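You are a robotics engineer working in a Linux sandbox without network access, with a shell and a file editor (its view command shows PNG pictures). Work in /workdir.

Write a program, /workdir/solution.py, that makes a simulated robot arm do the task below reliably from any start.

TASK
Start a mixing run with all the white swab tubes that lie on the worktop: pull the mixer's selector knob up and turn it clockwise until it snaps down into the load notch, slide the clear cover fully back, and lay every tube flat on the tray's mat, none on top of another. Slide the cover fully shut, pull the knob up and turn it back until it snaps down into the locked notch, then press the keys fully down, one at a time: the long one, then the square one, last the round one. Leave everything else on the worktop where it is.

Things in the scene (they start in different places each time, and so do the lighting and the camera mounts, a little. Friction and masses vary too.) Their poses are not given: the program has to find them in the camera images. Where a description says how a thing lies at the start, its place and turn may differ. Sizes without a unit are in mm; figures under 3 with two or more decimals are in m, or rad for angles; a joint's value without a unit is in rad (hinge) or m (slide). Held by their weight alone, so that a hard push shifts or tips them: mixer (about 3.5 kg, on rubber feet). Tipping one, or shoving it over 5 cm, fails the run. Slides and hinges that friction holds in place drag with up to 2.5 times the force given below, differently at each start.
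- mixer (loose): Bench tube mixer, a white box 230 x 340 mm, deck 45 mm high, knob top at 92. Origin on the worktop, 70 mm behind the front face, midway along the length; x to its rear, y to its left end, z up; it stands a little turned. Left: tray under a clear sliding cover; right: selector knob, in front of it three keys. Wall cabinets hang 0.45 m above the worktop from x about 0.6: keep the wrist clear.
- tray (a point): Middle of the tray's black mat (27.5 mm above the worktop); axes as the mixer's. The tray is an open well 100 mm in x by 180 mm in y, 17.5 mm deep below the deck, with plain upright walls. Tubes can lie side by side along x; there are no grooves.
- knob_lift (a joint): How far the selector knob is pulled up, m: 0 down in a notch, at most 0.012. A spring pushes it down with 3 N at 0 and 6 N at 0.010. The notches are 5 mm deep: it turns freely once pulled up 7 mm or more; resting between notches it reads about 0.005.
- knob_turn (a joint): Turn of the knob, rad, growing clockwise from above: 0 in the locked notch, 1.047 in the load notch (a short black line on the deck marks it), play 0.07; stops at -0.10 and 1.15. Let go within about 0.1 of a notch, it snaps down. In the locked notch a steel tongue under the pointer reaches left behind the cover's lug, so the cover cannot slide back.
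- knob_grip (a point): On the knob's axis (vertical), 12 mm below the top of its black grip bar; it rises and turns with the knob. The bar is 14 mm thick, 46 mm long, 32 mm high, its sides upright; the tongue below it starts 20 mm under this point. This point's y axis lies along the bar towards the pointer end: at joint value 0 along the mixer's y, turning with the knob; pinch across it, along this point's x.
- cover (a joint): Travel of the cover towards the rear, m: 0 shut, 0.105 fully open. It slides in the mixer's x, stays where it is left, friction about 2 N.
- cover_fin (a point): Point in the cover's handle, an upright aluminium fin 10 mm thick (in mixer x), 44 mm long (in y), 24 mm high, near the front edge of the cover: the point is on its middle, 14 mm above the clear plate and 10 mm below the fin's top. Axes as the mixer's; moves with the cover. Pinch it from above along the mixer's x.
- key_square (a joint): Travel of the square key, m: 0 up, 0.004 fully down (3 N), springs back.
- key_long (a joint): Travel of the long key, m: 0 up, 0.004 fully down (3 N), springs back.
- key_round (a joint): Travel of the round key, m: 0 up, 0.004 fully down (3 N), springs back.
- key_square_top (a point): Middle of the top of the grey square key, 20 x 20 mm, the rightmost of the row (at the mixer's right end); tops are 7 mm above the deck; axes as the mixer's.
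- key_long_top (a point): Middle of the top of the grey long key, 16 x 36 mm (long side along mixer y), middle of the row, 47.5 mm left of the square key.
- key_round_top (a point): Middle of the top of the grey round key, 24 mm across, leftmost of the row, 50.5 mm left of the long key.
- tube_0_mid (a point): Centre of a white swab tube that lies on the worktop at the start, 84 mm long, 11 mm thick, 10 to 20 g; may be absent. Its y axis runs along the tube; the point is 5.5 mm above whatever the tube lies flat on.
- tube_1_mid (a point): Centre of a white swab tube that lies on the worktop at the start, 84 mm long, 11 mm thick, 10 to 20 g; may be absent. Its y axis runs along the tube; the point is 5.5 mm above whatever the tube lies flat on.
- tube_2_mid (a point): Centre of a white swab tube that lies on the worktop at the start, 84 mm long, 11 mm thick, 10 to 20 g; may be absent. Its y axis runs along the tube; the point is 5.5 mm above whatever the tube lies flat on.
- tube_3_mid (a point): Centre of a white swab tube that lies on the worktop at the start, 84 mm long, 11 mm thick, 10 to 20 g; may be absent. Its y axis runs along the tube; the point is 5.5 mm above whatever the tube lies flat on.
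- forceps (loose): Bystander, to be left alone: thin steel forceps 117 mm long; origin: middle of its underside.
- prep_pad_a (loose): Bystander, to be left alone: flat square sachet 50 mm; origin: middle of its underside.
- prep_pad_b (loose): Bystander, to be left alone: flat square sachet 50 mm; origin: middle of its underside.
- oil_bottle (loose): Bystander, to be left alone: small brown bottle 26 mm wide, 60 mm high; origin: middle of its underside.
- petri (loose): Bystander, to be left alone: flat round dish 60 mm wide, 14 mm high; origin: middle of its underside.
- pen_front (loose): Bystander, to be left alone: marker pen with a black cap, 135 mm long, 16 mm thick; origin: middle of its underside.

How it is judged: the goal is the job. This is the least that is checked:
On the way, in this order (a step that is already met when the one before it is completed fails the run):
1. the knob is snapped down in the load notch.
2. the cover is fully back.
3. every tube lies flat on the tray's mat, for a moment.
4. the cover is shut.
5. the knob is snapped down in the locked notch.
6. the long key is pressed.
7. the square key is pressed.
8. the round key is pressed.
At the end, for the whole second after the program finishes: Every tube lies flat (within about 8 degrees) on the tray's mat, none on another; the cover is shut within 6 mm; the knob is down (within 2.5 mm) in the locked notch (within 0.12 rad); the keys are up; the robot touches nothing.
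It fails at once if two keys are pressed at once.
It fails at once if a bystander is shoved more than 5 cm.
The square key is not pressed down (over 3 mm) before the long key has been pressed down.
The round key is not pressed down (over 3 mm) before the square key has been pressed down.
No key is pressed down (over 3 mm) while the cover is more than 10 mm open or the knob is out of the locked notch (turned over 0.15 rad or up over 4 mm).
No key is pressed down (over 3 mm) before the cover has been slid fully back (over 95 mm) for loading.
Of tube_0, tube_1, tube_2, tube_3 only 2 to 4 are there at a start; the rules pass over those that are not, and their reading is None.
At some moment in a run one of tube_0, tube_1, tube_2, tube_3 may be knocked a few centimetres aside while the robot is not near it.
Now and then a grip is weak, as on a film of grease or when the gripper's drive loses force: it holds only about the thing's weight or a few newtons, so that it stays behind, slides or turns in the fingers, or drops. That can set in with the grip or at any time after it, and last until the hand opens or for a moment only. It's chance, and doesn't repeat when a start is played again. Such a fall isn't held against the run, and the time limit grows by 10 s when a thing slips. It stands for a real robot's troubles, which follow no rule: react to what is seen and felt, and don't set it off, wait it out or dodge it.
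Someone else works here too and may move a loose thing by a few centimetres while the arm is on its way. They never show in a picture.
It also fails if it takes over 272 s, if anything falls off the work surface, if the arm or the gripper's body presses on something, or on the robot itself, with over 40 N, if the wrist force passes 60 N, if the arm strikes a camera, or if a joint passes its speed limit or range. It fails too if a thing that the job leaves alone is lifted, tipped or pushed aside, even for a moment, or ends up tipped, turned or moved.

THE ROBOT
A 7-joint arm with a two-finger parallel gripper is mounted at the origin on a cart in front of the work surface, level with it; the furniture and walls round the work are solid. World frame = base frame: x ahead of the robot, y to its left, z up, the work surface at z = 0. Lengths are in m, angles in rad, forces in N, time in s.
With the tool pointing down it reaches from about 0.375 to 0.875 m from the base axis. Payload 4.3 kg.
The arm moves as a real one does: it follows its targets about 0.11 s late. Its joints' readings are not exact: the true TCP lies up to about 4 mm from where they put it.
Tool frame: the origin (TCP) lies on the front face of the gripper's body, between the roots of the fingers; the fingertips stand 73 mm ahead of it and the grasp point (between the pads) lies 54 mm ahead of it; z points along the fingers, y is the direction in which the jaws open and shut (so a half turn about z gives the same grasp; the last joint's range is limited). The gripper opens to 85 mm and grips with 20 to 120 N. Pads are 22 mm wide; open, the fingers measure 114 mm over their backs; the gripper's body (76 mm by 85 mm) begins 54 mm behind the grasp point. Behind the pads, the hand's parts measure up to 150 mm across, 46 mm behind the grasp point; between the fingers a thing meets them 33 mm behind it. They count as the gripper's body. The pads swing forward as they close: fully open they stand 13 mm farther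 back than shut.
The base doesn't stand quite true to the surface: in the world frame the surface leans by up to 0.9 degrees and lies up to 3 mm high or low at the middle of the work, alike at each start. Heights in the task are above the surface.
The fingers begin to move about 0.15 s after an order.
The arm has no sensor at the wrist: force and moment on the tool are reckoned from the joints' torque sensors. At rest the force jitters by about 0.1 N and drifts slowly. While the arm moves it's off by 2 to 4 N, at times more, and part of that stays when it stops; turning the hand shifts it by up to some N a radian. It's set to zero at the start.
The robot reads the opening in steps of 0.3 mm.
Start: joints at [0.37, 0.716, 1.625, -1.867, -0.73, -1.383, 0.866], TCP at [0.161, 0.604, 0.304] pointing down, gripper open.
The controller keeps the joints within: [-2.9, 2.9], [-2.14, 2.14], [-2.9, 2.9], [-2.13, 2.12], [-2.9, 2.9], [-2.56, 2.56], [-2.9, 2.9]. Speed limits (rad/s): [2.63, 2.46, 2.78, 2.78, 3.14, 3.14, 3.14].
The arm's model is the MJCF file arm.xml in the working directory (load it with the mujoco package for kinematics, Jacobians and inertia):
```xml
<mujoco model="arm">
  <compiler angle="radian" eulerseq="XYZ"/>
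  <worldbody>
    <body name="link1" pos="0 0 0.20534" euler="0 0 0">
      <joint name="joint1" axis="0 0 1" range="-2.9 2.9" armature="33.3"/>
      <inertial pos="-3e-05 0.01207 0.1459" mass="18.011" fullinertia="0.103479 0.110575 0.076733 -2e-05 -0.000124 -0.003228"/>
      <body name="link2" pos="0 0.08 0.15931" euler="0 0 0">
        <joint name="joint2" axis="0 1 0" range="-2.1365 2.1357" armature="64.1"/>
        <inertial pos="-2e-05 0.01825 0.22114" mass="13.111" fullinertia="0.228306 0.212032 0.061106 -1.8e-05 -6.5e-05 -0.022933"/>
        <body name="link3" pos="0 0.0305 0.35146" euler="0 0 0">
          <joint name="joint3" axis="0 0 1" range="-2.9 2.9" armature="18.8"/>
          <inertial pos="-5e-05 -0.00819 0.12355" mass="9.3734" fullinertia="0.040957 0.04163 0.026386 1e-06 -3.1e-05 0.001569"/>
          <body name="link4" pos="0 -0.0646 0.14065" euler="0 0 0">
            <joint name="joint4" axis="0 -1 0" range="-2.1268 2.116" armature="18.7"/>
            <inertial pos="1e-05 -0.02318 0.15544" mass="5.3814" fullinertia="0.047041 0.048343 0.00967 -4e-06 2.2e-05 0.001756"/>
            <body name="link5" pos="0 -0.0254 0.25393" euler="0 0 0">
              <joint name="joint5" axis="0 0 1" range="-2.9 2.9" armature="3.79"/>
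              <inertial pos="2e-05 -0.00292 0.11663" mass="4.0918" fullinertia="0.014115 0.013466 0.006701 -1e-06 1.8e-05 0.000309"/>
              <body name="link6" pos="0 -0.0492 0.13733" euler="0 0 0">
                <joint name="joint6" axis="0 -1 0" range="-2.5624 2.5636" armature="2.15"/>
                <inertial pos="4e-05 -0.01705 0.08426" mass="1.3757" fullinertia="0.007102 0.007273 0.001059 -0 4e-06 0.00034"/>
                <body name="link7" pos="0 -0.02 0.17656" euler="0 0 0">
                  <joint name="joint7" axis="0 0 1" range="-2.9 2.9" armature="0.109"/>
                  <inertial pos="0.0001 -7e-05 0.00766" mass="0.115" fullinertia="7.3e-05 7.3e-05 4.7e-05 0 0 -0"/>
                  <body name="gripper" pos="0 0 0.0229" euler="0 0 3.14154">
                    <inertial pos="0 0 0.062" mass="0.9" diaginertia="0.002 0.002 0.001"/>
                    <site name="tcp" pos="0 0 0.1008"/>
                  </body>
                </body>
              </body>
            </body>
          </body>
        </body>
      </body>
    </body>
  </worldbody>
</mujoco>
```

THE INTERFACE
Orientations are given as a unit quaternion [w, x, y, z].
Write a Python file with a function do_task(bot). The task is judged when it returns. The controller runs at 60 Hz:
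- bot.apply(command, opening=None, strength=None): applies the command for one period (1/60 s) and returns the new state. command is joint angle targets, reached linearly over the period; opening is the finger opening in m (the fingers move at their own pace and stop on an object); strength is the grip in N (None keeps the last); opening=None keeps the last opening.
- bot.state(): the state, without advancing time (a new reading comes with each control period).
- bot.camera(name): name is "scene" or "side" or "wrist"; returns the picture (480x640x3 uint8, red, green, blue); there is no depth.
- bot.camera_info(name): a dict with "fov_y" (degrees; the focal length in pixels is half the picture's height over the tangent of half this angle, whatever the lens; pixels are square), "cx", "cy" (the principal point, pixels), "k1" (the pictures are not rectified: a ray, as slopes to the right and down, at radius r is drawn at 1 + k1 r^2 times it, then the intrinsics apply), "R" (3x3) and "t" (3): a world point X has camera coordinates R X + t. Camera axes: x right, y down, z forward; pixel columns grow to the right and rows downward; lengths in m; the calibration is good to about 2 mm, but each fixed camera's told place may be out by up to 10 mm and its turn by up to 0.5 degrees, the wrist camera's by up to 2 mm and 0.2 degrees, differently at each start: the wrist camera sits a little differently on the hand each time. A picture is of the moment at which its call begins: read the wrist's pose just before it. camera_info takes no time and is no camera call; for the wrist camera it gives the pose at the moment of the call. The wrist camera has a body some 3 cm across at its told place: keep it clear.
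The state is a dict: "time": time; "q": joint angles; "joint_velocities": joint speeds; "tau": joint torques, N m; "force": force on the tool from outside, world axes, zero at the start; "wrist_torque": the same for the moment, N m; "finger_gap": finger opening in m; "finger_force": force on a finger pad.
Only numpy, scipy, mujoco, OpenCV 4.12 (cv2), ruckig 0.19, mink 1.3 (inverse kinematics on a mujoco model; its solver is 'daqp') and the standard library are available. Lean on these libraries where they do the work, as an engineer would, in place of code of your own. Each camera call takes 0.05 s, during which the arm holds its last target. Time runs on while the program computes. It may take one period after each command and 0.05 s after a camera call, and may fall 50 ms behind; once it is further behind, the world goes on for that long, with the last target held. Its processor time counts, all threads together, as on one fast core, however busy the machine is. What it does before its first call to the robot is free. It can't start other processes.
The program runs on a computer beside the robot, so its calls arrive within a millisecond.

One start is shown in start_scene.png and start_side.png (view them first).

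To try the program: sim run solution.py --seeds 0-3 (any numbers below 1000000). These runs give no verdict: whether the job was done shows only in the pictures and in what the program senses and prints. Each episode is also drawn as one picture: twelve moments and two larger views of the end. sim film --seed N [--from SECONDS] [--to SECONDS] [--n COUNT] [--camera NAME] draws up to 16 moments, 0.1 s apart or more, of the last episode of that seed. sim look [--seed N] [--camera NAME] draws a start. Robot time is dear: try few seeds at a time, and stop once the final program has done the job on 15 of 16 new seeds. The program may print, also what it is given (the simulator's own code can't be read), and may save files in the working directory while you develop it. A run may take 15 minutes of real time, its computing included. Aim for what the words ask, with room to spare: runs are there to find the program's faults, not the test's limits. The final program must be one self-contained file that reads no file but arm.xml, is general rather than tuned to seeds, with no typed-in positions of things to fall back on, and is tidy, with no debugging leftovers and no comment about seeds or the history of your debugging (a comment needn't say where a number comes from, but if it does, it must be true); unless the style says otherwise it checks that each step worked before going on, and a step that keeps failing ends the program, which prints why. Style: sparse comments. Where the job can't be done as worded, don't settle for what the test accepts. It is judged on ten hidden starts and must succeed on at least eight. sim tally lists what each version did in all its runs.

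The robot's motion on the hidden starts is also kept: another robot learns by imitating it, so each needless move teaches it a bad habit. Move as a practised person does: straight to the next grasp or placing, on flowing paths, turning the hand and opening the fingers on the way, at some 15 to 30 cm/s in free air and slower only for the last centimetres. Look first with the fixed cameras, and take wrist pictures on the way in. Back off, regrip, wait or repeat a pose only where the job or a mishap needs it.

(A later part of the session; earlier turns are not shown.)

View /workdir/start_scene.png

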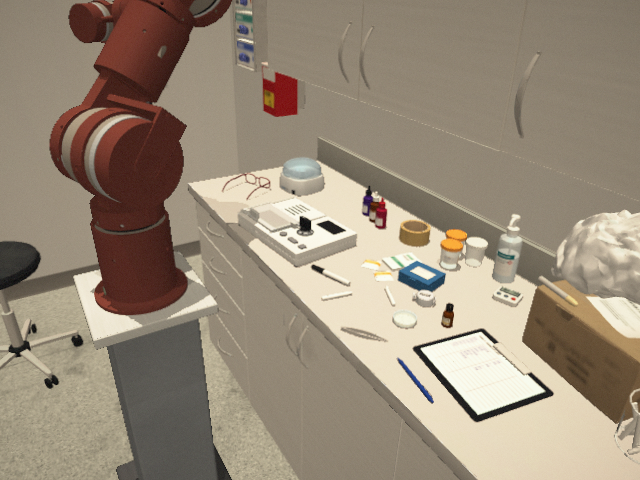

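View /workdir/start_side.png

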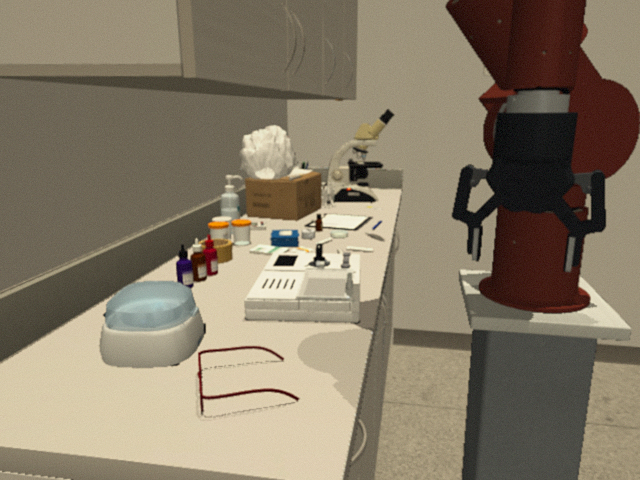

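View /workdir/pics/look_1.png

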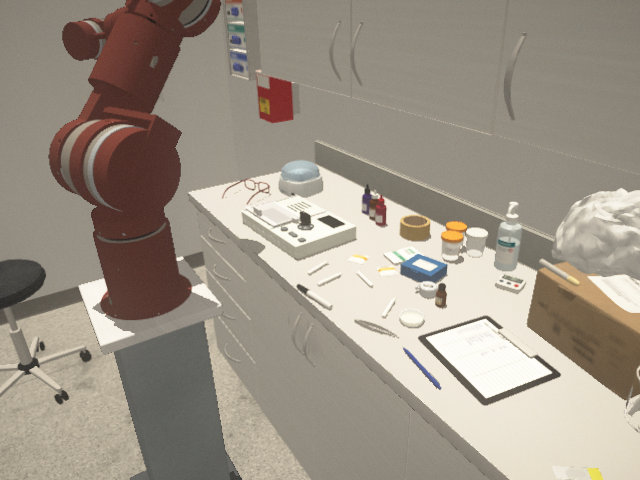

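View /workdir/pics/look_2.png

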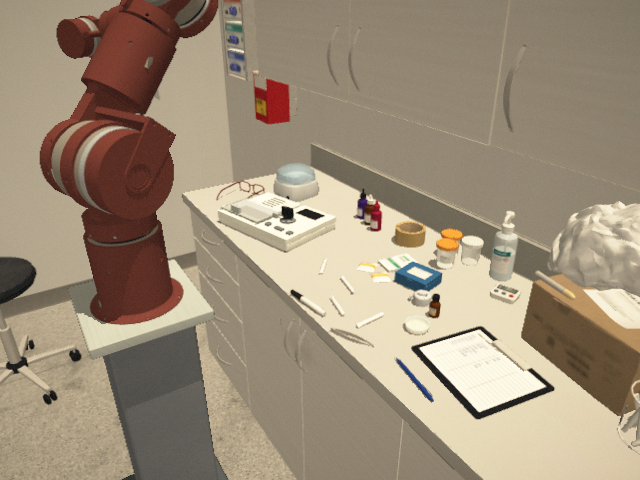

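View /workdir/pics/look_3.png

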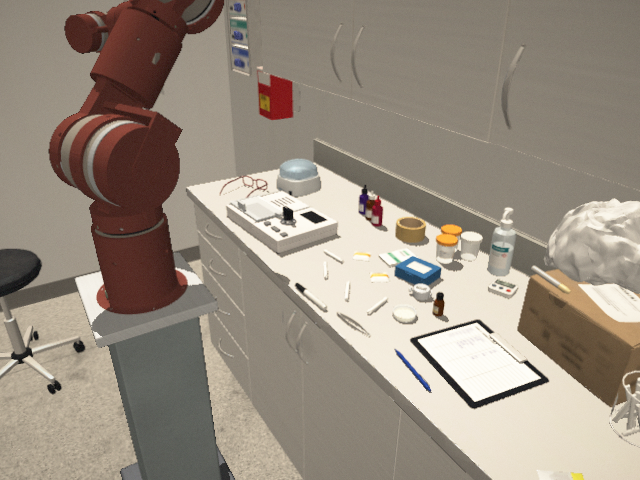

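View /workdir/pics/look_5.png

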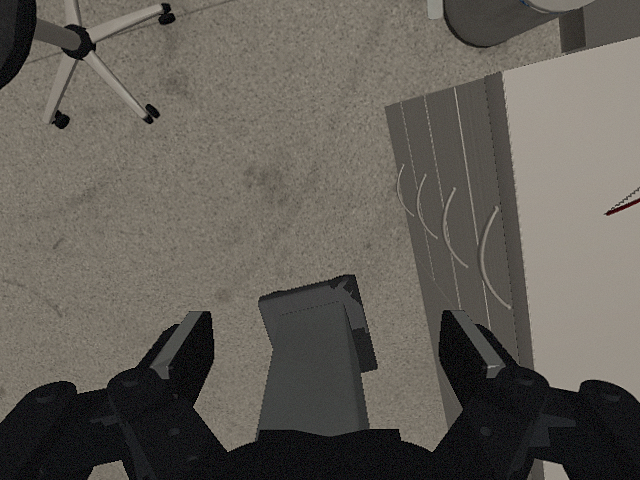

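```bash
mkdir -p /workdir/dev && cd /workdir && cat > dev/p0.py <<'E'
import numpy as np, pickle, os, time
def do_task(bot):
    s=bot.state(); d={'s':s}
    for c in ('scene','side','wrist'):
        d[c+'_info']=bot.camera_info(c); d[c]=bot.camera(c)
    d['scene2']=bot.camera('scene')
    print(s); print({k:v for k,v in d.items() if 'info' in k}, os.getcwd())
    pickle.dump(d,open('/workdir/dev/start_%d.pkl'%time.time_ns(),'wb'))
E
sim run dev/p0.py --seeds 0-7; ls dev
```

```text
seed 0: ran (1.5 s)
  peaks (forces smoothed over 0.04 s; joint_speed as a share of its limit): {'wrist_N': 0.02, 'joint_speed': 0.0}
  printed:
    {'time': 0.0, 'q': array([ 0.36960607,  0.71621066,  1.62432122, -1.86708282, -0.72986091,
           -1.38330387,  0.86590405]), 'joint_velocities': array([-0.00168694, -0.00082411, -0.00146701, -0.0003248 ,  0.00100273,
            0.002842  ,  0.00028847]), 'tau': array([-8.58014479e-01, -8.67846737e+01,  2.60705609e+01,  2.39290728e+01,
           -1.69054246e+00, -3.10801359e-02,  9.17953117e-03]), 'force': array([0., 0., 0.]), 'wrist_torque': array([-0.00357694, -0.0023137 , -0.00538029]), 'finger_force': 0.0, 'finger_gap': 0.08533}
    {'scene_info': {'fov_y': 51.043008528186725, 'cx': 322.90492228118393, 'cy': 244.1615657851106, 'k1': -0.03131456640110138, 'R': array([[ 0.8418143 , -0.53834972, -0.03909296],
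           [-0.27694489, -0.36861977, -0.88736745],
           [ 0.46330359,  0.7578252 , -0.4594026 ]]), 't': array([-0.47021557,  0.15031616,  1.34330518])}, 'side_info': {'fov_y': 51.1593475668776, 'cx': 326.9449000998524, 'cy': 241.02971955794615, 'k1': 0.032821574356538825, 'R': array([[-9.88239278e-01, -1.52912377e-01, -9.66221790e-04],
           [-3.42163412e-02,  2.27282361e-01, -9.73227605e-01],
           [ 1.49038151e-01, -9.61748685e-01, -2.29841459e-01]]), 't': array([0.44843287, 0.12045959, 1.14310222])}, 'wrist_info': {'fov_y': 63.758455390007086, 'cx': 323.5109788796384, 'cy': 240.8622118069317, 'k1': -0.02967277550084215, 'R': array([[ 9.66711057e-01, -2.55870317e-01,  3.36359981e-04],
           [-2.44966092e-01, -9.25132213e-01,  2.90037934e-01],
           [-7.39009206e-02, -2.80465274e-01, -9.57015091e-01]]), 't': array([-4.10638353e-04,  5.58956708e-01,  5.58720328e-01])}} /workdir
seed 1: ran (1.5 s)
  peaks (forces smoothed over 0.04 s; joint_speed as a share of its limit): {'wrist_N': 0.02, 'joint_speed': 0.0}
  printed:
    {'time': 0.0, 'q': array([ 0.36960862,  0.71621299,  1.62431767, -1.86708535, -0.72986019,
           -1.38329715,  0.86589902]), 'joint_velocities': array([-0.00143284, -0.00017878,  0.00184829,  0.00117847,  0.00122085,
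            0.00152299,  0.00078631]), 'tau': array([-8.56671422e-01, -8.67746801e+01,  2.60753652e+01,  2.39409691e+01,
           -1.68164027e+00, -2.72418845e-02,  9.02305790e-03]), 'force': array([0., 0., 0.]), 'wrist_torque': array([ 0.00530933, -0.01214749,  0.00359396]), 'finger_force': 0.0, 'finger_gap': 0.08533}
    {'scene_info': {'fov_y': 51.043008528186725, 'cx': 322.90492228118393, 'cy': 244.1615657851106, 'k1': -0.03131456640110138, 'R': array([[ 0.84552977, -0.5338296 , -0.01026499],
           [-0.25279006, -0.38331069, -0.88835246],
           [ 0.47029415,  0.75372334, -0.45904742]]), 't': array([-0.48984211,  0.14842316,  1.31556398])}, 'side_info': {'fov_y': 51.1593475668776, 'cx': 326.9449000998524, 'cy': 241.02971955794615, 'k1': 0.032821574356538825, 'R': array([[-0.9908837 , -0.13466244,  0.00394047],
           [-0.03726567,  0.24586856, -0.96858656],
           [ 0.12946339, -0.95990347, -0.24864544]]), 't': array([0.44478519, 0.1206217 , 1.16153754])}, 'wrist_info': {'fov_y': 63.758455390007086, 'cx': 323.5109788796384, 'cy': 240.8622118069317, 'k1': -0.02967277550084215, 'R': array([[ 9.66711057e-01, -2.55870317e-01,  3.36359981e-04],
           [-2.44966092e-01, -9.25132213e-01,  2.90037934e-01],
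           [-7.39009206e-02, -2.80465274e-01, -9.57015091e-01]]), 't': array([-4.08771232e-04,  5.58956864e-01,  5.58720491e-01])}} /workdir
seed 2: ran (1.5 s)
  peaks (forces smoothed over 0.04 s; joint_speed as a share of its limit): {'wrist_N': 0.02, 'joint_speed': 0.0}
  printed:
    {'time': 0.0, 'q': array([ 0.36961204,  0.71621308,  1.62431931, -1.86708305, -0.72986296,
           -1.38329511,  0.86590071]), 'joint_velocities': array([ 0.00113398,  0.00051454,  0.00101349, -0.00159164,  0.00100634,
            0.00063634,  0.00024916]), 'tau': array([-8.58194768e-01, -8.67838531e+01,  2.60604289e+01,  2.39289638e+01,
           -1.68780460e+00, -3.04018830e-02, -1.63015244e-03]), 'force': array([0., 0., 0.]), 'wrist_torque': array([ 0.00133714,  0.00697592, -0.00379935]), 'finger_force': 0.0, 'finger_gap': 0.08533}
    {'scene_info': {'fov_y': 51.043008528186725, 'cx': 322.90492228118393, 'cy': 244.1615657851106, 'k1': -0.03131456640110138, 'R': array([[ 0.84880486, -0.52868508, -0.00473153],
           [-0.24864182, -0.39126505, -0.88605243],
           [ 0.46659142,  0.75326207, -0.4635609 ]]), 't': array([-0.47574942,  0.13088363,  1.34412154])}, 'side_info': {'fov_y': 51.1593475668776, 'cx': 326.9449000998524, 'cy': 241.02971955794615, 'k1': 0.032821574356538825, 'R': array([[-0.9881735 , -0.15246546, -0.01635296],
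           [-0.0210738 ,  0.2406653 , -0.97037936],
           [ 0.15188493, -0.95855855, -0.2410321 ]]), 't': array([0.47817451, 0.11914963, 1.14586015])}, 'wrist_info': {'fov_y': 63.758455390007086, 'cx': 323.5109788796384, 'cy': 240.8622118069317, 'k1': -0.02967277550084215, 'R': array([[ 9.66711057e-01, -2.55870317e-01,  3.36359981e-04],
           [-2.44966092e-01, -9.25132213e-01,  2.90037934e-01],
           [-7.39009206e-02, -2.80465274e-01, -9.57015091e-01]]), 't': array([-4.09944984e-04,  5.58955128e-01,  5.58721823e-01])}} /workdir
seed 3: ran (1.5 s)
  peaks (forces smoothed over 0.04 s; joint_speed as a share of its limit): {'wrist_N': 0.02, 'joint_speed': 0.0}
  printed:
    {'time': 0.0, 'q': array([ 0.36960957,  0.71621262,  1.62431677, -1.86708334, -0.72985677,
           -1.38329849,  0.86590152]), 'joint_velocities': array([ 2.26929443e-04,  8.57497249e-04, -3.70805539e-04, -1.18704808e-03,
            1.64463890e-04, -8.53322279e-04,  2.25552901e-05]), 'tau': array([-8.48048635e-01, -8.67795855e+01,  2.60656465e+01,  2.39198371e+01,
           -1.68806442e+00, -2.46013332e-02,  1.11087698e-02]), 'force': array([0., 0., 0.]), 'wrist_torque': array([-0.00353359, -0.00491232, -0.0075118 ]), 'finger_force': 0.0, 'finger_gap': 0.08533}
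    {'scene_info': {'fov_y': 51.043008528186725, 'cx': 322.90492228118393, 'cy': 244.1615657851106, 'k1': -0.03131456640110138, 'R': array([[ 0.86079938, -0.50863514,  0.0177402 ],
           [-0.22140158, -0.40562419, -0.88682036],
           [ 0.45826385,  0.75944671, -0.46177368]]), 't': array([-0.46875903,  0.13066533,  1.33619713])}, 'side_info': {'fov_y': 51.1593475668776, 'cx': 326.9449000998524, 'cy': 241.02971955794615, 'k1': 0.032821574356538825, 'R': array([[-0.98446449, -0.17170359,  0.03670899],
           [-0.07666606,  0.23226666, -0.96962597],
           [ 0.15796199, -0.95737666, -0.24182212]]), 't': array([0.45380348, 0.14118203, 1.14563007])}, 'wrist_info': {'fov_y': 63.758455390007086, 'cx': 323.5109788796384, 'cy': 240.8622118069317, 'k1': -0.02967277550084215, 'R': array([[ 9.66711057e-01, -2.55870317e-01,  3.36359981e-04],
           [-2.44966092e-01, -9.25132213e-01,  2.90037934e-01],
           [-7.39009206e-02, -2.80465274e-01, -9.57015091e-01]]), 't': array([-4.10662843e-04,  5.58956831e-01,  5.58720216e-01])}} /workdir
seed 4: ran (1.5 s)
  peaks (forces smoothed over 0.04 s; joint_speed as a share of its limit): {'wrist_N': 0.02, 'joint_speed': 0.0}
  printed:
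    {'time': 0.0, 'q': array([ 0.36960922,  0.7162131 ,  1.62431859, -1.8670813 , -0.72985966,
           -1.38329866,  0.865896  ]), 'joint_velocities': array([-4.51662939e-04, -8.76105477e-04, -8.25641362e-04,  8.50184918e-05,
            8.30922467e-04, -1.44104626e-04,  1.80498227e-05]), 'tau': array([-8.54608383e-01, -8.67919410e+01,  2.60619945e+01,  2.39307965e+01,
           -1.69261064e+00, -1.72454813e-02, -4.05110641e-03]), 'force': array([0., 0., 0.]), 'wrist_torque': array([ 0.01395254, -0.0100213 ,  0.01498344]), 'finger_force': 0.0, 'finger_gap': 0.08533}
    {'scene_info': {'fov_y': 51.043008528186725, 'cx': 322.90492228118393, 'cy': 244.1615657851106, 'k1': -0.03131456640110138, 'R': array([[ 0.84763875, -0.53054754, -0.00527836],
           [-0.26048629, -0.40746247, -0.87528351],
           [ 0.46222878,  0.74329916, -0.48358134]]), 't': array([-0.48044047,  0.13137988,  1.33082271])}, 'side_info': {'fov_y': 51.1593475668776, 'cx': 326.9449000998524, 'cy': 241.02971955794615, 'k1': 0.032821574356538825, 'R': array([[-0.98446507, -0.17131864,  0.03845051],
           [-0.0775122 ,  0.22755918, -0.97067434],
           [ 0.15754484, -0.95857537, -0.23730335]]), 't': array([0.45989798, 0.15422291, 1.14900031])}, 'wrist_info': {'fov_y': 63.758455390007086, 'cx': 323.5109788796384, 'cy': 240.8622118069317, 'k1': -0.02967277550084215, 'R': array([[ 9.66711057e-01, -2.55870317e-01,  3.36359981e-04],
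           [-2.44966092e-01, -9.25132213e-01,  2.90037934e-01],
           [-7.39009206e-02, -2.80465274e-01, -9.57015091e-01]]), 't': array([-4.07466304e-04,  5.58957202e-01,  5.58720407e-01])}} /workdir
seed 5: ran (1.5 s)
  peaks (forces smoothed over 0.04 s; joint_speed as a share of its limit): {'wrist_N': 0.02, 'joint_speed': 0.0}
  printed:
    {'time': 0.0, 'q': array([ 0.36960977,  0.7162104 ,  1.62431793, -1.86708722, -0.72985918,
           -1.38330185,  0.86589523]), 'joint_velocities': array([-0.00080156, -0.00164479,  0.00050054, -0.00035189,  0.00093042,
           -0.00198765, -0.00098944]), 'tau': array([-8.50440067e-01, -8.67943683e+01,  2.60711538e+01,  2.39152371e+01,
           -1.69441401e+00, -3.28837831e-02,  1.32577777e-02]), 'force': array([0., 0., 0.]), 'wrist_torque': array([-0.00117915,  0.00315621,  0.00505944]), 'finger_force': 0.0, 'finger_gap': 0.08533}
    {'scene_info': {'fov_y': 51.043008528186725, 'cx': 322.90492228118393, 'cy': 244.1615657851106, 'k1': -0.03131456640110138, 'R': array([[ 0.83908558, -0.54362541, -0.02016917],
           [-0.26039546, -0.36881547, -0.89228322],
           [ 0.47762913,  0.75395395, -0.45102534]]), 't': array([-0.48197872,  0.16966399,  1.3078957 ])}, 'side_info': {'fov_y': 51.1593475668776, 'cx': 326.9449000998524, 'cy': 241.02971955794615, 'k1': 0.032821574356538825, 'R': array([[-0.99087634, -0.13423869, -0.01200225],
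           [-0.02140593,  0.24467775, -0.96936814],
           [ 0.13306339, -0.96026703, -0.2453189 ]]), 't': array([0.45772327, 0.10881036, 1.145272  ])}, 'wrist_info': {'fov_y': 63.758455390007086, 'cx': 323.5109788796384, 'cy': 240.8622118069317, 'k1': -0.02967277550084215, 'R': array([[ 9.66711057e-01, -2.55870317e-01,  3.36359981e-04],
           [-2.44966092e-01, -9.25132213e-01,  2.90037934e-01],
           [-7.39009206e-02, -2.80465274e-01, -9.57015091e-01]]), 't': array([-4.11294264e-04,  5.58955125e-01,  5.58721610e-01])}} /workdir
seed 6: ran (1.5 s)
  peaks (forces smoothed over 0.04 s; joint_speed as a share of its limit): {'wrist_N': 0.02, 'joint_speed': 0.0}
  printed:
    {'time': 0.0, 'q': array([ 0.36960585,  0.71620999,  1.62431784, -1.86708443, -0.72986381,
           -1.38329555,  0.86589963]), 'joint_velocities': array([ 0.00016531, -0.00101214, -0.0005824 ,  0.00021355,  0.00051814,
           -0.00025027,  0.00018261]), 'tau': array([-8.46133305e-01, -8.67751980e+01,  2.60709874e+01,  2.39308656e+01,
           -1.69882994e+00, -2.52792849e-02,  2.04570501e-03]), 'force': array([0., 0., 0.]), 'wrist_torque': array([0.00613834, 0.00223381, 0.002847  ]), 'finger_force': 0.0, 'finger_gap': 0.08533}
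    {'scene_info': {'fov_y': 51.043008528186725, 'cx': 322.90492228118393, 'cy': 244.1615657851106, 'k1': -0.03131456640110138, 'R': array([[ 0.8442249 , -0.53545998, -0.02381014],
           [-0.26749734, -0.38241834, -0.8844215 ],
           [ 0.46446689,  0.7530198 , -0.4660812 ]]), 't': array([-0.47607303,  0.17184213,  1.32163559])}, 'side_info': {'fov_y': 51.1593475668776, 'cx': 326.9449000998524, 'cy': 241.02971955794615, 'k1': 0.032821574356538825, 'R': array([[-0.98769268, -0.15624865,  0.00703749],
           [-0.04631193,  0.2491813 , -0.96734889],
           [ 0.14939335, -0.95576934, -0.25335073]]), 't': array([0.45012258, 0.12343933, 1.15065113])}, 'wrist_info': {'fov_y': 63.758455390007086, 'cx': 323.5109788796384, 'cy': 240.8622118069317, 'k1': -0.02967277550084215, 'R': array([[ 9.66711057e-01, -2.55870317e-01,  3.36359981e-04],
           [-2.44966092e-01, -9.25132213e-01,  2.90037934e-01],
           [-7.39009206e-02, -2.80465274e-01, -9.57015091e-01]]), 't': array([-4.09220465e-04,  5.58957104e-01,  5.58720209e-01])}} /workdir
seed 7: ran (1.5 s)
  peaks (forces smoothed over 0.04 s; joint_speed as a share of its limit): {'wrist_N': 0.02, 'joint_speed': 0.0}
  printed:
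    {'time': 0.0, 'q': array([ 0.36960678,  0.71621319,  1.62431729, -1.8670882 , -0.72985964,
           -1.38330103,  0.86589949]), 'joint_velocities': array([ 1.29414469e-04,  4.80863218e-05,  1.39813271e-03, -1.32068861e-03,
            8.04803989e-04,  8.83805575e-04, -6.32676230e-04]), 'tau': array([-8.37508556e-01, -8.67907828e+01,  2.60543664e+01,  2.39401136e+01,
           -1.69334543e+00, -4.18242995e-02,  9.91404133e-03]), 'force': array([0., 0., 0.]), 'wrist_torque': array([-0.0074929 ,  0.00501789,  0.01359377]), 'finger_force': 0.0, 'finger_gap': 0.08533}
    {'scene_info': {'fov_y': 51.043008528186725, 'cx': 322.90492228118393, 'cy': 244.1615657851106, 'k1': -0.03131456640110138, 'R': array([[ 0.83122286, -0.55545507, -0.02319957],
           [-0.26450171, -0.35842538, -0.89530447],
           [ 0.48898609,  0.75033386, -0.44485019]]), 't': array([-0.48668462,  0.16554295,  1.32576608])}, 'side_info': {'fov_y': 51.1593475668776, 'cx': 326.9449000998524, 'cy': 241.02971955794615, 'k1': 0.032821574356538825, 'R': array([[-0.9853372 , -0.16761591,  0.03186693],
           [-0.06806226,  0.2148806 , -0.9742658 ],
           [ 0.15645487, -0.96214928, -0.22313817]]), 't': array([0.44997449, 0.14484923, 1.12194281])}, 'wrist_info': {'fov_y': 63.758455390007086, 'cx': 323.5109788796384, 'cy': 240.8622118069317, 'k1': -0.02967277550084215, 'R': array([[ 9.66711057e-01, -2.55870317e-01,  3.36359981e-04],
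           [-2.44966092e-01, -9.25132213e-01,  2.90037934e-01],
           [-7.39009206e-02, -2.80465274e-01, -9.57015091e-01]]), 't': array([-4.06004857e-04,  5.58958446e-01,  5.58719558e-01])}} /workdir
8 run
p0.py
start_1799222854092569196.pkl
start_1799222854281676415.pkl
start_1799222854405696168.pkl
start_1799222855576899668.pkl
start_1799222861415488480.pkl
start_1799222861629520427.pkl
start_1799222861643069996.pkl
start_1799222863353834144.pkl
```

```bash
cd /workdir && cat > dev/common.py <<'E'
import numpy as np, pickle, glob, cv2
def proj(info,X):
    X=np.asarray(X,float); c=X@info['R'].T+info['t']; s=c[...,:2]/c[...,2:]
    s=s*(1+info['k1']*(s**2).sum(-1,keepdims=True)); f=240/np.tan(np.radians(info['fov_y'])/2)
    return s*f+[info['cx'],info['cy']]
def ortho(img,info,x0,x1,y0,y1,z,res):
    xs=np.arange(x1,x0,-res); ys=np.arange(y1,y0,-res)
    X,Y=np.meshgrid(xs,ys,indexing='ij'); p=proj(info,np.stack([X,Y,X*0+z],-1)).astype(np.float32)
    return cv2.remap(img,p[...,0],p[...,1],cv2.INTER_CUBIC)
def save(n,im): cv2.imwrite('/workdir/dev/'+n+'.png',im[...,::-1] if im.ndim==3 else im)
E
cat > dev/a.py <<'E'
from common import *
import mujoco
D=[pickle.load(open(f,'rb')) for f in sorted(glob.glob('start_*.pkl'))]
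ims=[ortho(d['scene'],d['scene_info'],0.25,0.75,-0.5,0.45,0.0,0.001) for d in D]
save('o',np.vstack([np.hstack(ims[i:i+2]) for i in (0,2,4,6)]))
save('z',np.vstack([np.hstack([cv2.resize(d['scene'][170:350,200:440],None,fx=4,fy=4,interpolation=cv2.INTER_CUBIC),cv2.resize(d['side'][180:360,190:430],None,fx=4,fy=4,interpolation=cv2.INTER_CUBIC)]) for d in D[:2]]))
d=D[0]
m=mujoco.MjModel.from_xml_path('../arm.xml');da=mujoco.MjData(m);da.qpos[:]=d['s']['q'];mujoco.mj_forward(m,da)
R=da.site_xmat[0].reshape(3,3);p=da.site_xpos[0];print(R,p)
for c in ('scene','side','wrist'):
    i=d[c+'_info'];print(c,-i['R'].T@i['t'])
print(R.T@(-i['R'].T@i['t']-p),R.T@i['R'].T)
print((d['scene'].astype(float)-d['scene2']).std())
E
cd dev; python a.py
```

View /workdir/dev/o.png

View /workdir/dev/z.png

```text
[[ 2.56864725e-01  9.66447256e-01 -4.62525371e-04]
 [ 9.66447101e-01 -2.56864980e-01 -6.19193592e-04]
 [-7.17224518e-04 -2.87957312e-04 -9.99999701e-01]] [0.16055165 0.60385726 0.30350783]
scene [-0.17989385 -1.20019682  0.74121321]
side [0.27661128 1.1419273  0.39727378]
wrist [0.1786124  0.67370551 0.37258513]
[ 0.07209427 -0.0005067  -0.06912889] [[ 1.02860300e-03 -9.57222515e-01 -2.89350996e-01]
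 [ 9.99999276e-01  8.03741795e-04  8.95944763e-04]
 [-6.25055010e-04 -2.89351708e-01  9.57222648e-01]]
2.3566985231922537
```

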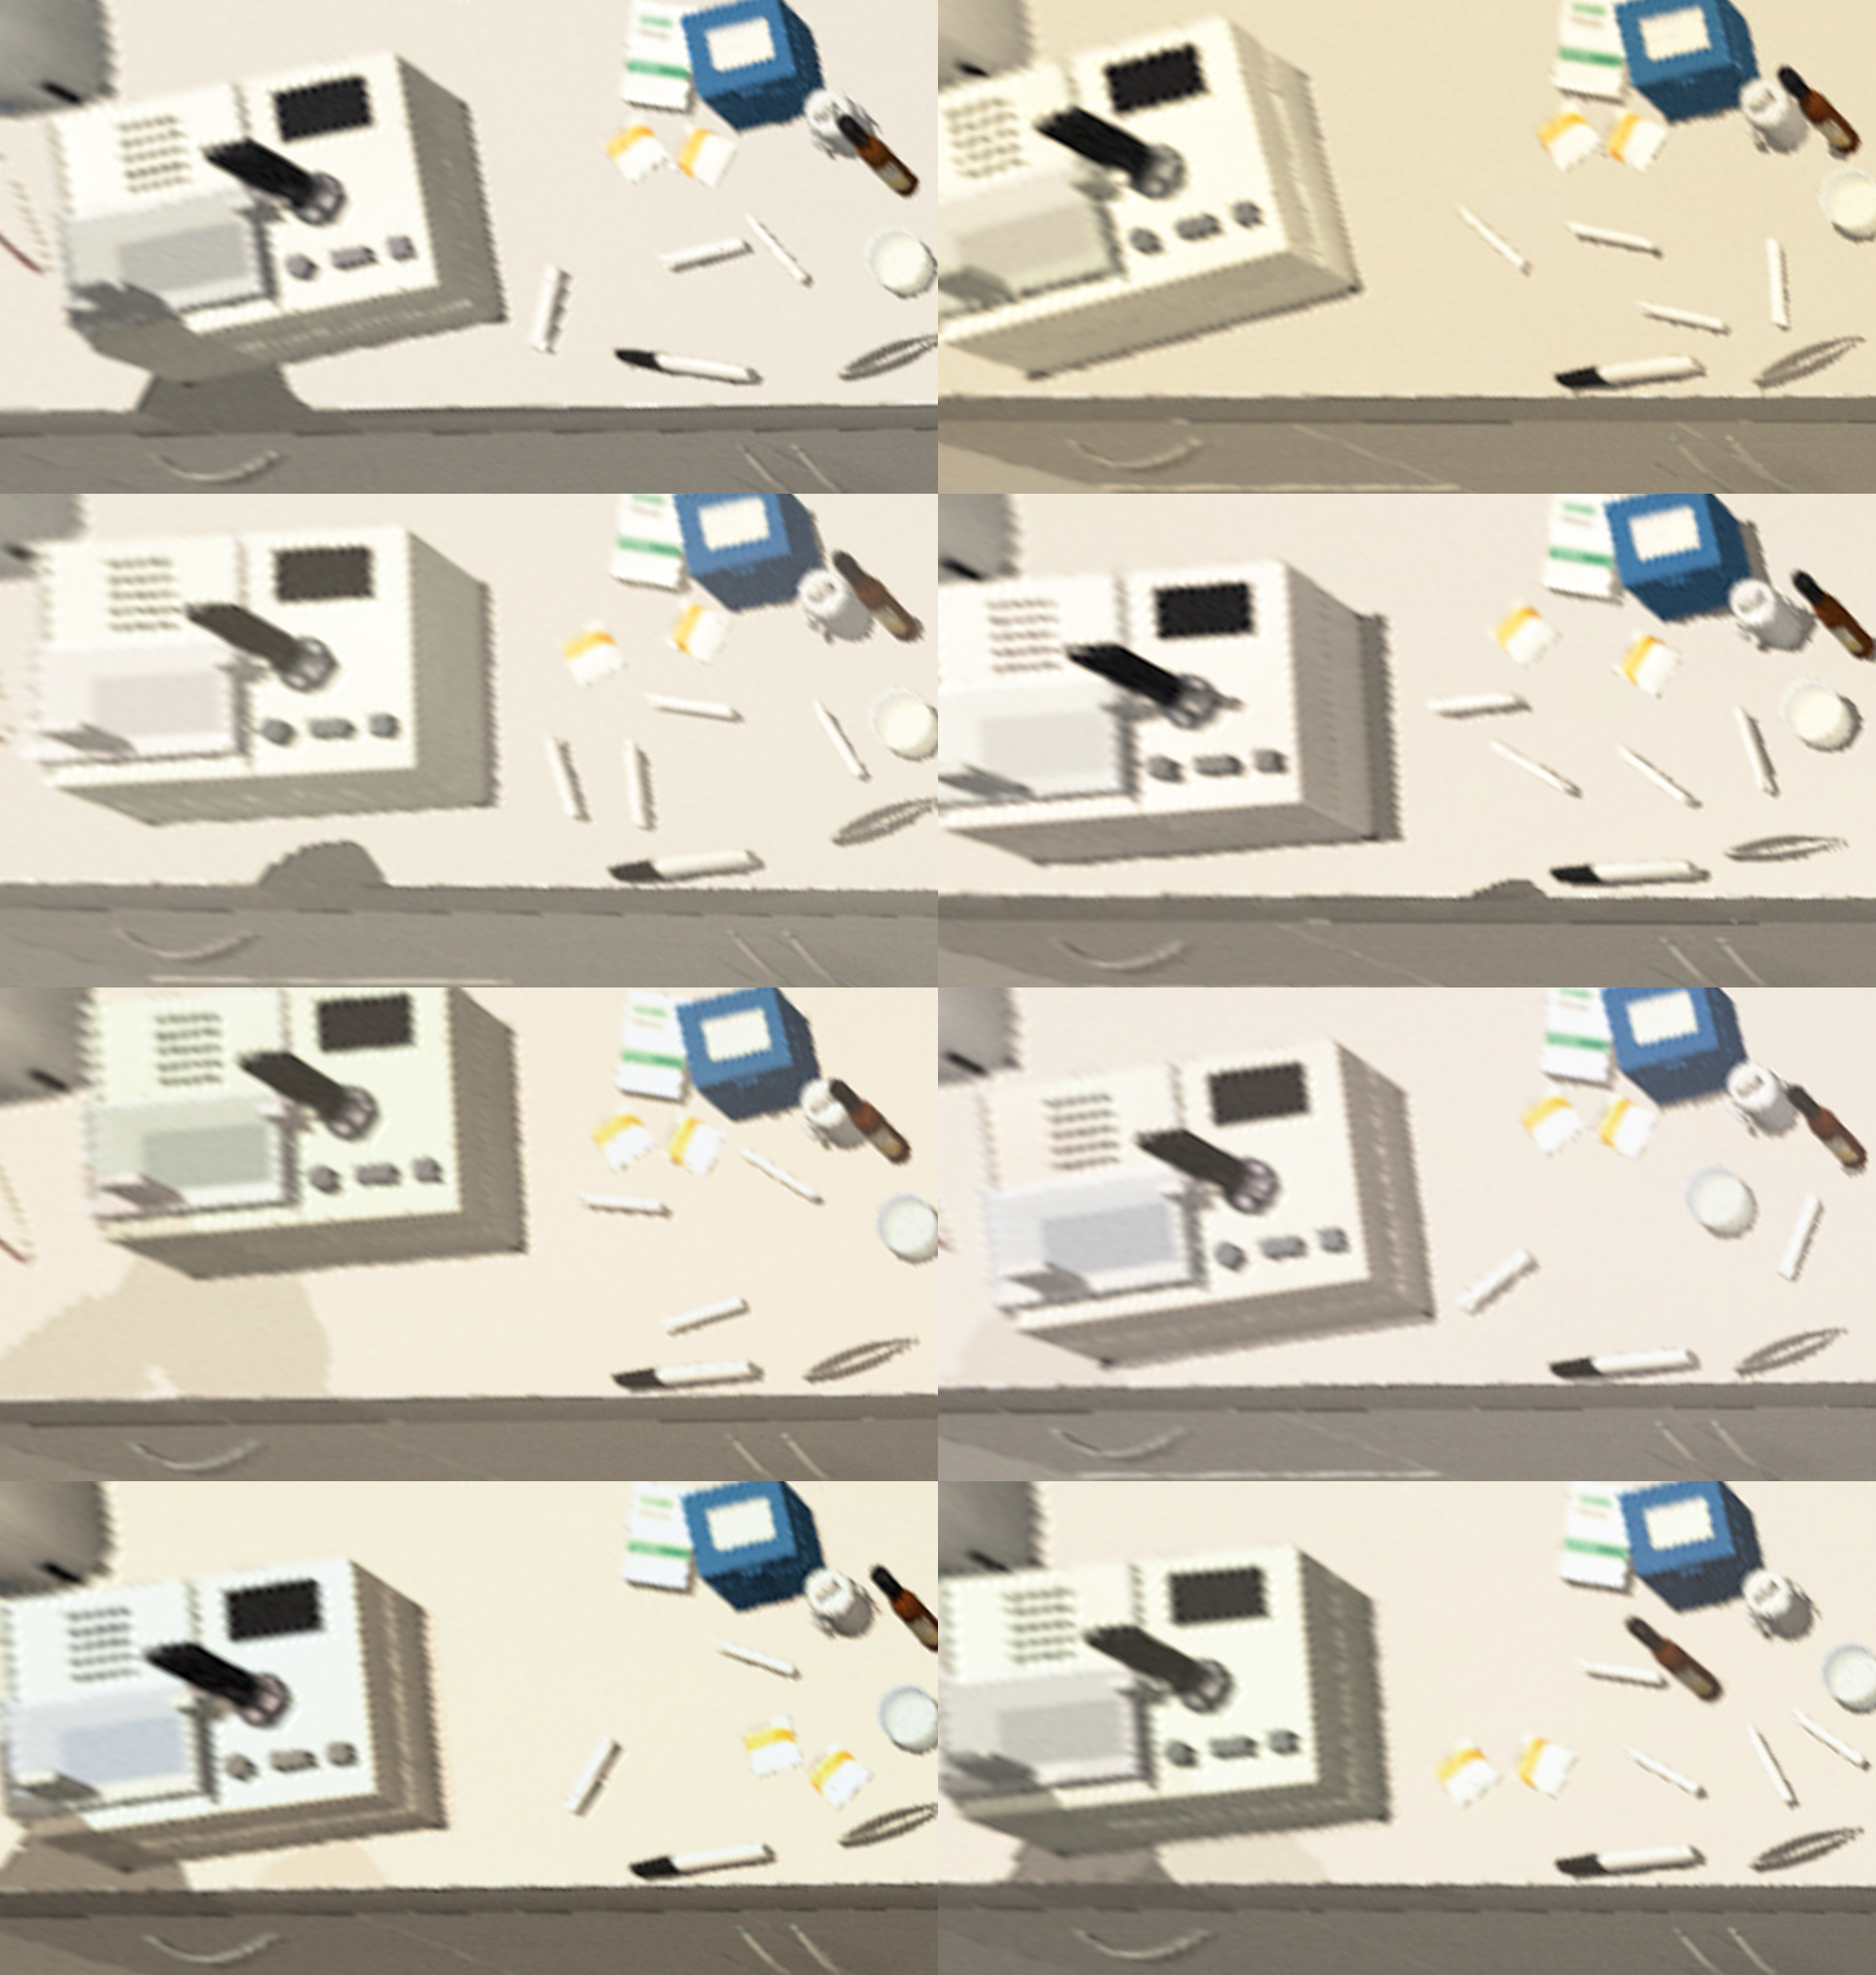

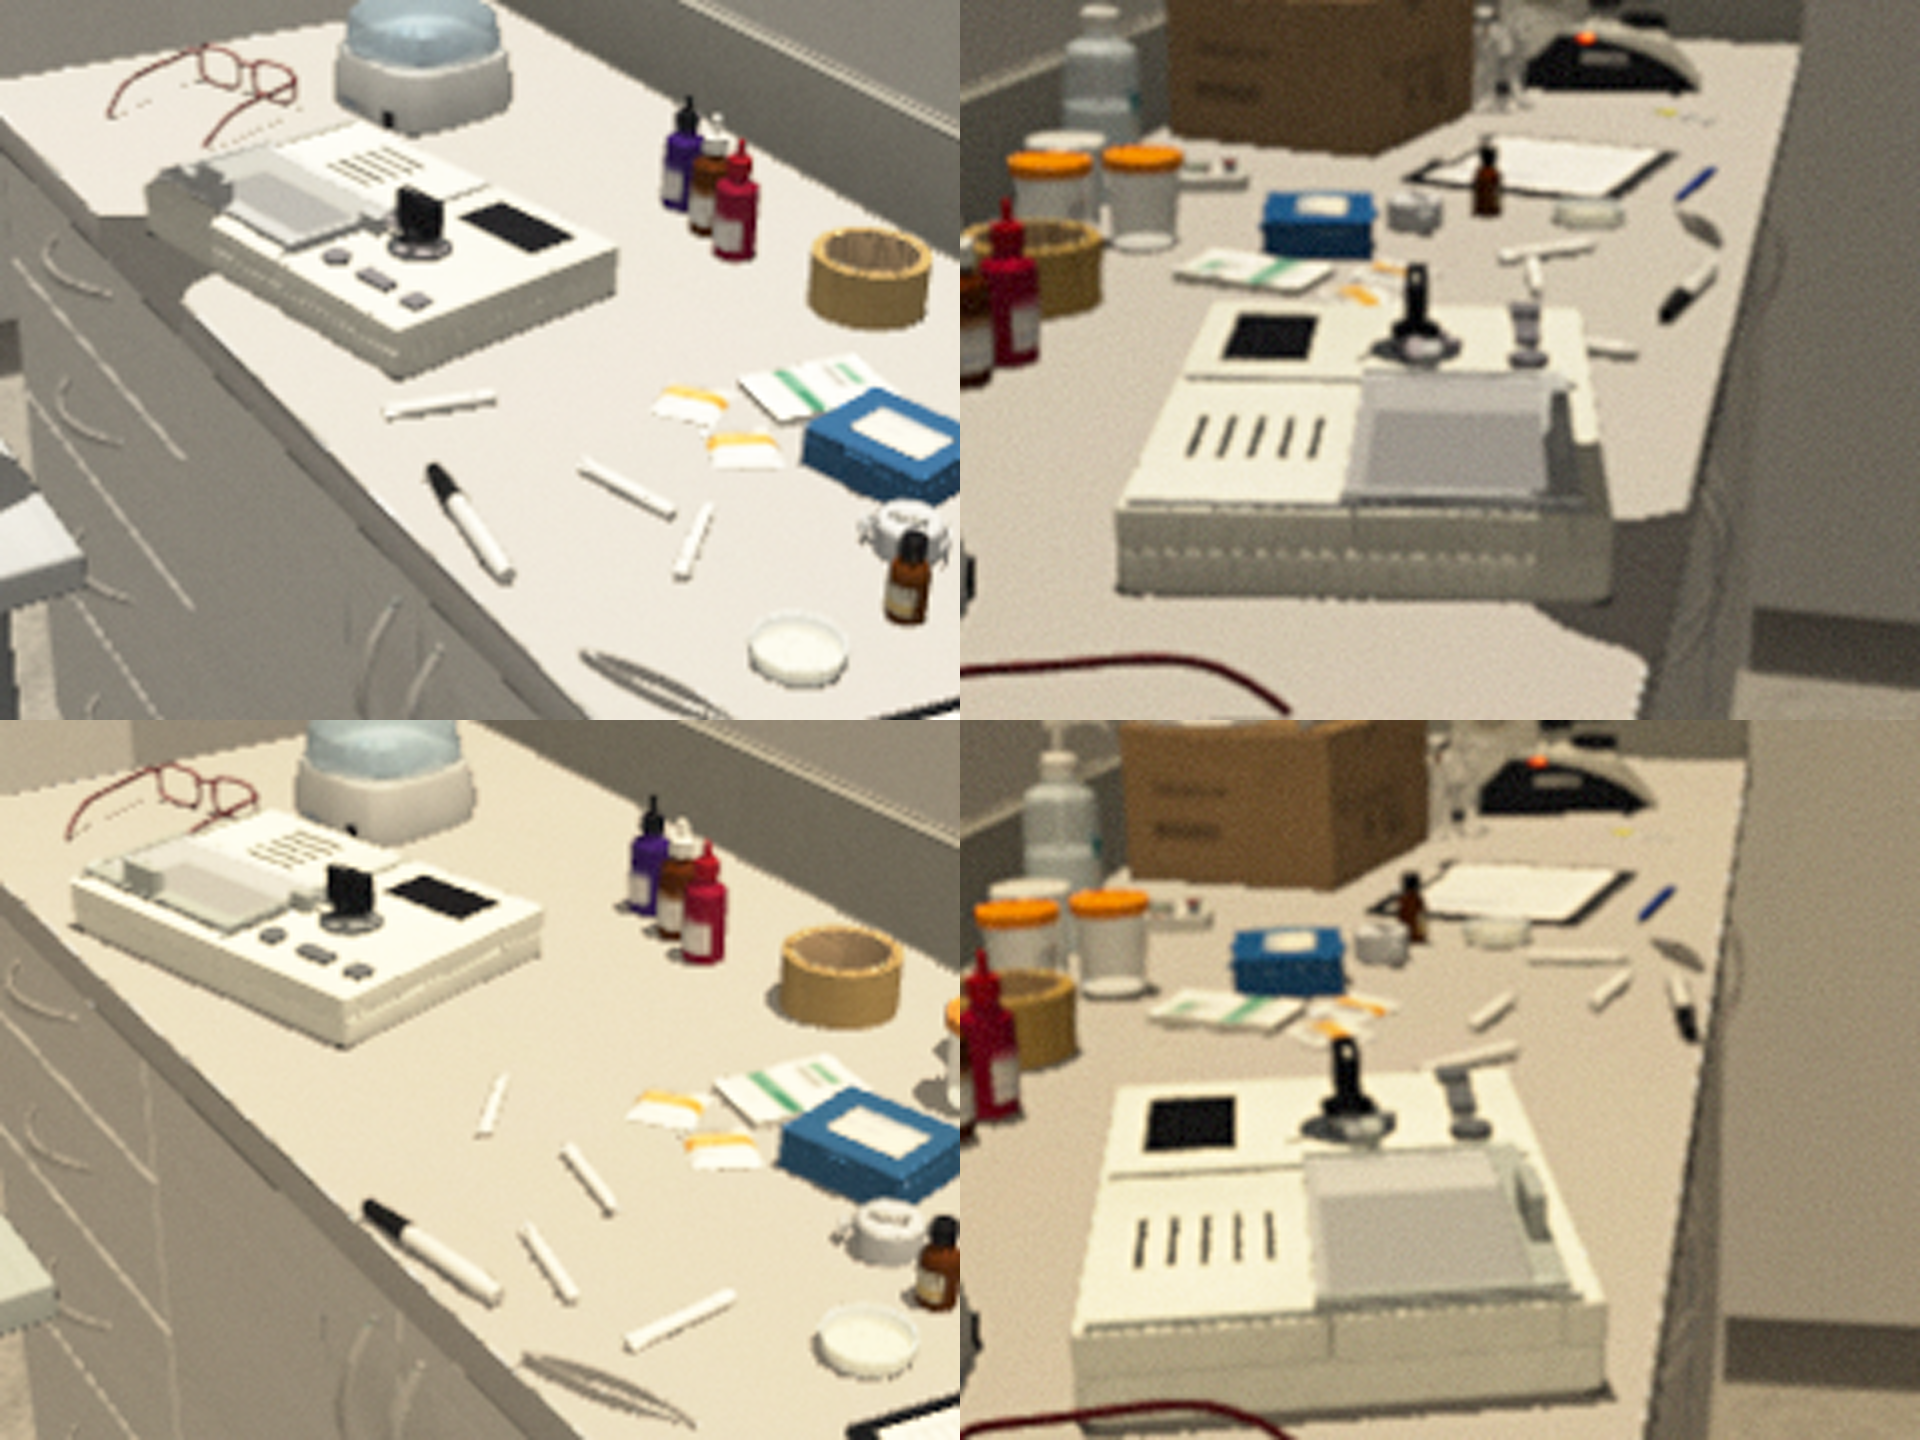

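```bash
cd /workdir/dev && cat > b.py <<'E'
from common import *
import mujoco, mink, time
from scipy.spatial.transform import Rotation as Rot
D=[pickle.load(open(f,'rb')) for f in sorted(glob.glob('start_*.pkl'))]
d=D[0]
ims=[]
for c in ('scene','side'):
    im=cv2.resize(d[c],None,fx=1.5,fy=1.5)
    for x,col in ((0.55,(255,0,0)),(0.6,(0,255,0)),(0.65,(0,0,255))):
        for y in np.arange(-1,0.71,0.1):
            p=proj(d[c+'_info'],[x,y,0.45])*1.5; cv2.circle(im,tuple(p.astype(int)),2,col,-1)
    ims.append(im)
save('o',np.hstack(ims))
m=mujoco.MjModel.from_xml_path('../arm.xml')
q0=d['s']['q']
cfg=mink.Configuration(m);cfg.update(q0)
ft=mink.FrameTask('tcp','site',1,0.3,lm_damping=0);pt=mink.PostureTask(m,1e-3)
lim=[mink.ConfigurationLimit(m,min_distance_from_limits=0.04)]
def go(p,yaw):
    R=Rot.from_euler('z',yaw).as_matrix()@np.diag([1,-1,-1.])
    ft.set_target(mink.SE3.from_rotation_and_translation(mink.SO3.from_matrix(R),p));pt.set_target(cfg.q)
    for i in range(3): cfg.integrate_inplace(mink.solve_ik(cfg,[ft,pt],1/60,'daqp',limits=lim),1/60)
cur=np.array([.161,.604,.304,1.311])
for tg in [(.45,.15,.25,1.57),(.5,.1,.13,1.57),(.5,.1,.13,.5),(.38,.25,.12,1.57),(.57,.25,.12,1.57),(.42,-.08,.075,1.57),(.42,-.08,.075,0),(.58,-.3,.075,0),(.45,-.45,.075,-1.5),(.45,.25,.1,0),(.38,.03,.125,1.57)]:
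    t=time.time()
    for s in np.linspace(0,1,100):
        x=cur+(np.array(tg)-cur)*s;go(x[:3],x[3])
    cur=np.array(tg);print(tg,cfg.q.round(2),np.linalg.norm(ft.compute_error(cfg)).round(4),'elbow',cfg.data.xpos[4].round(2),'w',cfg.data.xpos[6].round(2),round(time.time()-t,2))
E
python b.py
```

View /workdir/dev/o.png

```text
(0.45, 0.15, 0.25, 1.57) [ 0.12  0.31  0.38 -2.05 -0.16 -0.8  -0.97] 0.0 elbow [0.17 0.07 0.83] w [0.44 0.17 0.55] 0.02
(0.5, 0.1, 0.13, 1.57) [ 0.07  0.58  0.3  -2.05 -0.31 -0.56 -0.99] 0.0 elbow [0.28 0.07 0.77] w [0.49 0.12 0.43] 0.02
(0.5, 0.1, 0.13, 0.5) [ 0.28  0.64  0.02 -1.93 -0.03 -0.57 -0.18] 0.0 elbow [0.27 0.12 0.76] w [0.49 0.12 0.43] 0.02
(0.38, 0.25, 0.12, 1.57) [ 0.68  0.6   0.02 -2.09 -0.02 -0.46 -0.86] 0.0 elbow [0.19 0.21 0.77] w [0.37 0.27 0.42] 0.02
(0.57, 0.25, 0.12, 1.57) [ 0.42  0.77  0.11 -1.64 -0.12 -0.74 -0.98] 0.0 elbow [0.3  0.18 0.71] w [0.56 0.27 0.42] 0.02
(0.42, -0.08, 0.075, 1.57) [ 0.02  0.72 -0.13 -2.09  0.26 -0.35 -1.89] 0.0 elbow [0.32 0.05 0.74] w [ 0.43 -0.06  0.38] 0.02
(0.42, -0.08, 0.075, 0) [ 0.23  0.87 -0.48 -1.94  0.79 -0.53 -0.81] 0.0 elbow [0.34 0.13 0.7 ] w [ 0.43 -0.07  0.38] 0.02
(0.58, -0.3, 0.075, 0) [-0.17  1.09 -0.47 -1.31  0.56 -0.87 -0.78] 0.0 elbow [ 0.43 -0.02  0.62] w [ 0.59 -0.29  0.38] 0.02
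(0.45, -0.45, 0.075, -1.5) [-0.38  1.2  -0.73 -1.29  0.86 -0.97  0.23] 0.0 elbow [ 0.43 -0.11  0.58] w [ 0.47 -0.44  0.38] 0.02
(0.45, 0.25, 0.1, 0) [ 0.95  0.95 -0.58 -1.69  0.73 -0.73 -0.01] 0.0 elbow [0.18 0.34 0.68] w [0.45 0.27 0.4 ] 0.02
(0.38, 0.03, 0.125, 1.57) [ 0.5   0.68 -0.43 -2.09  0.58 -0.49 -1.93] 0.0 elbow [0.23 0.18 0.76] w [0.39 0.05 0.43] 0.02
```

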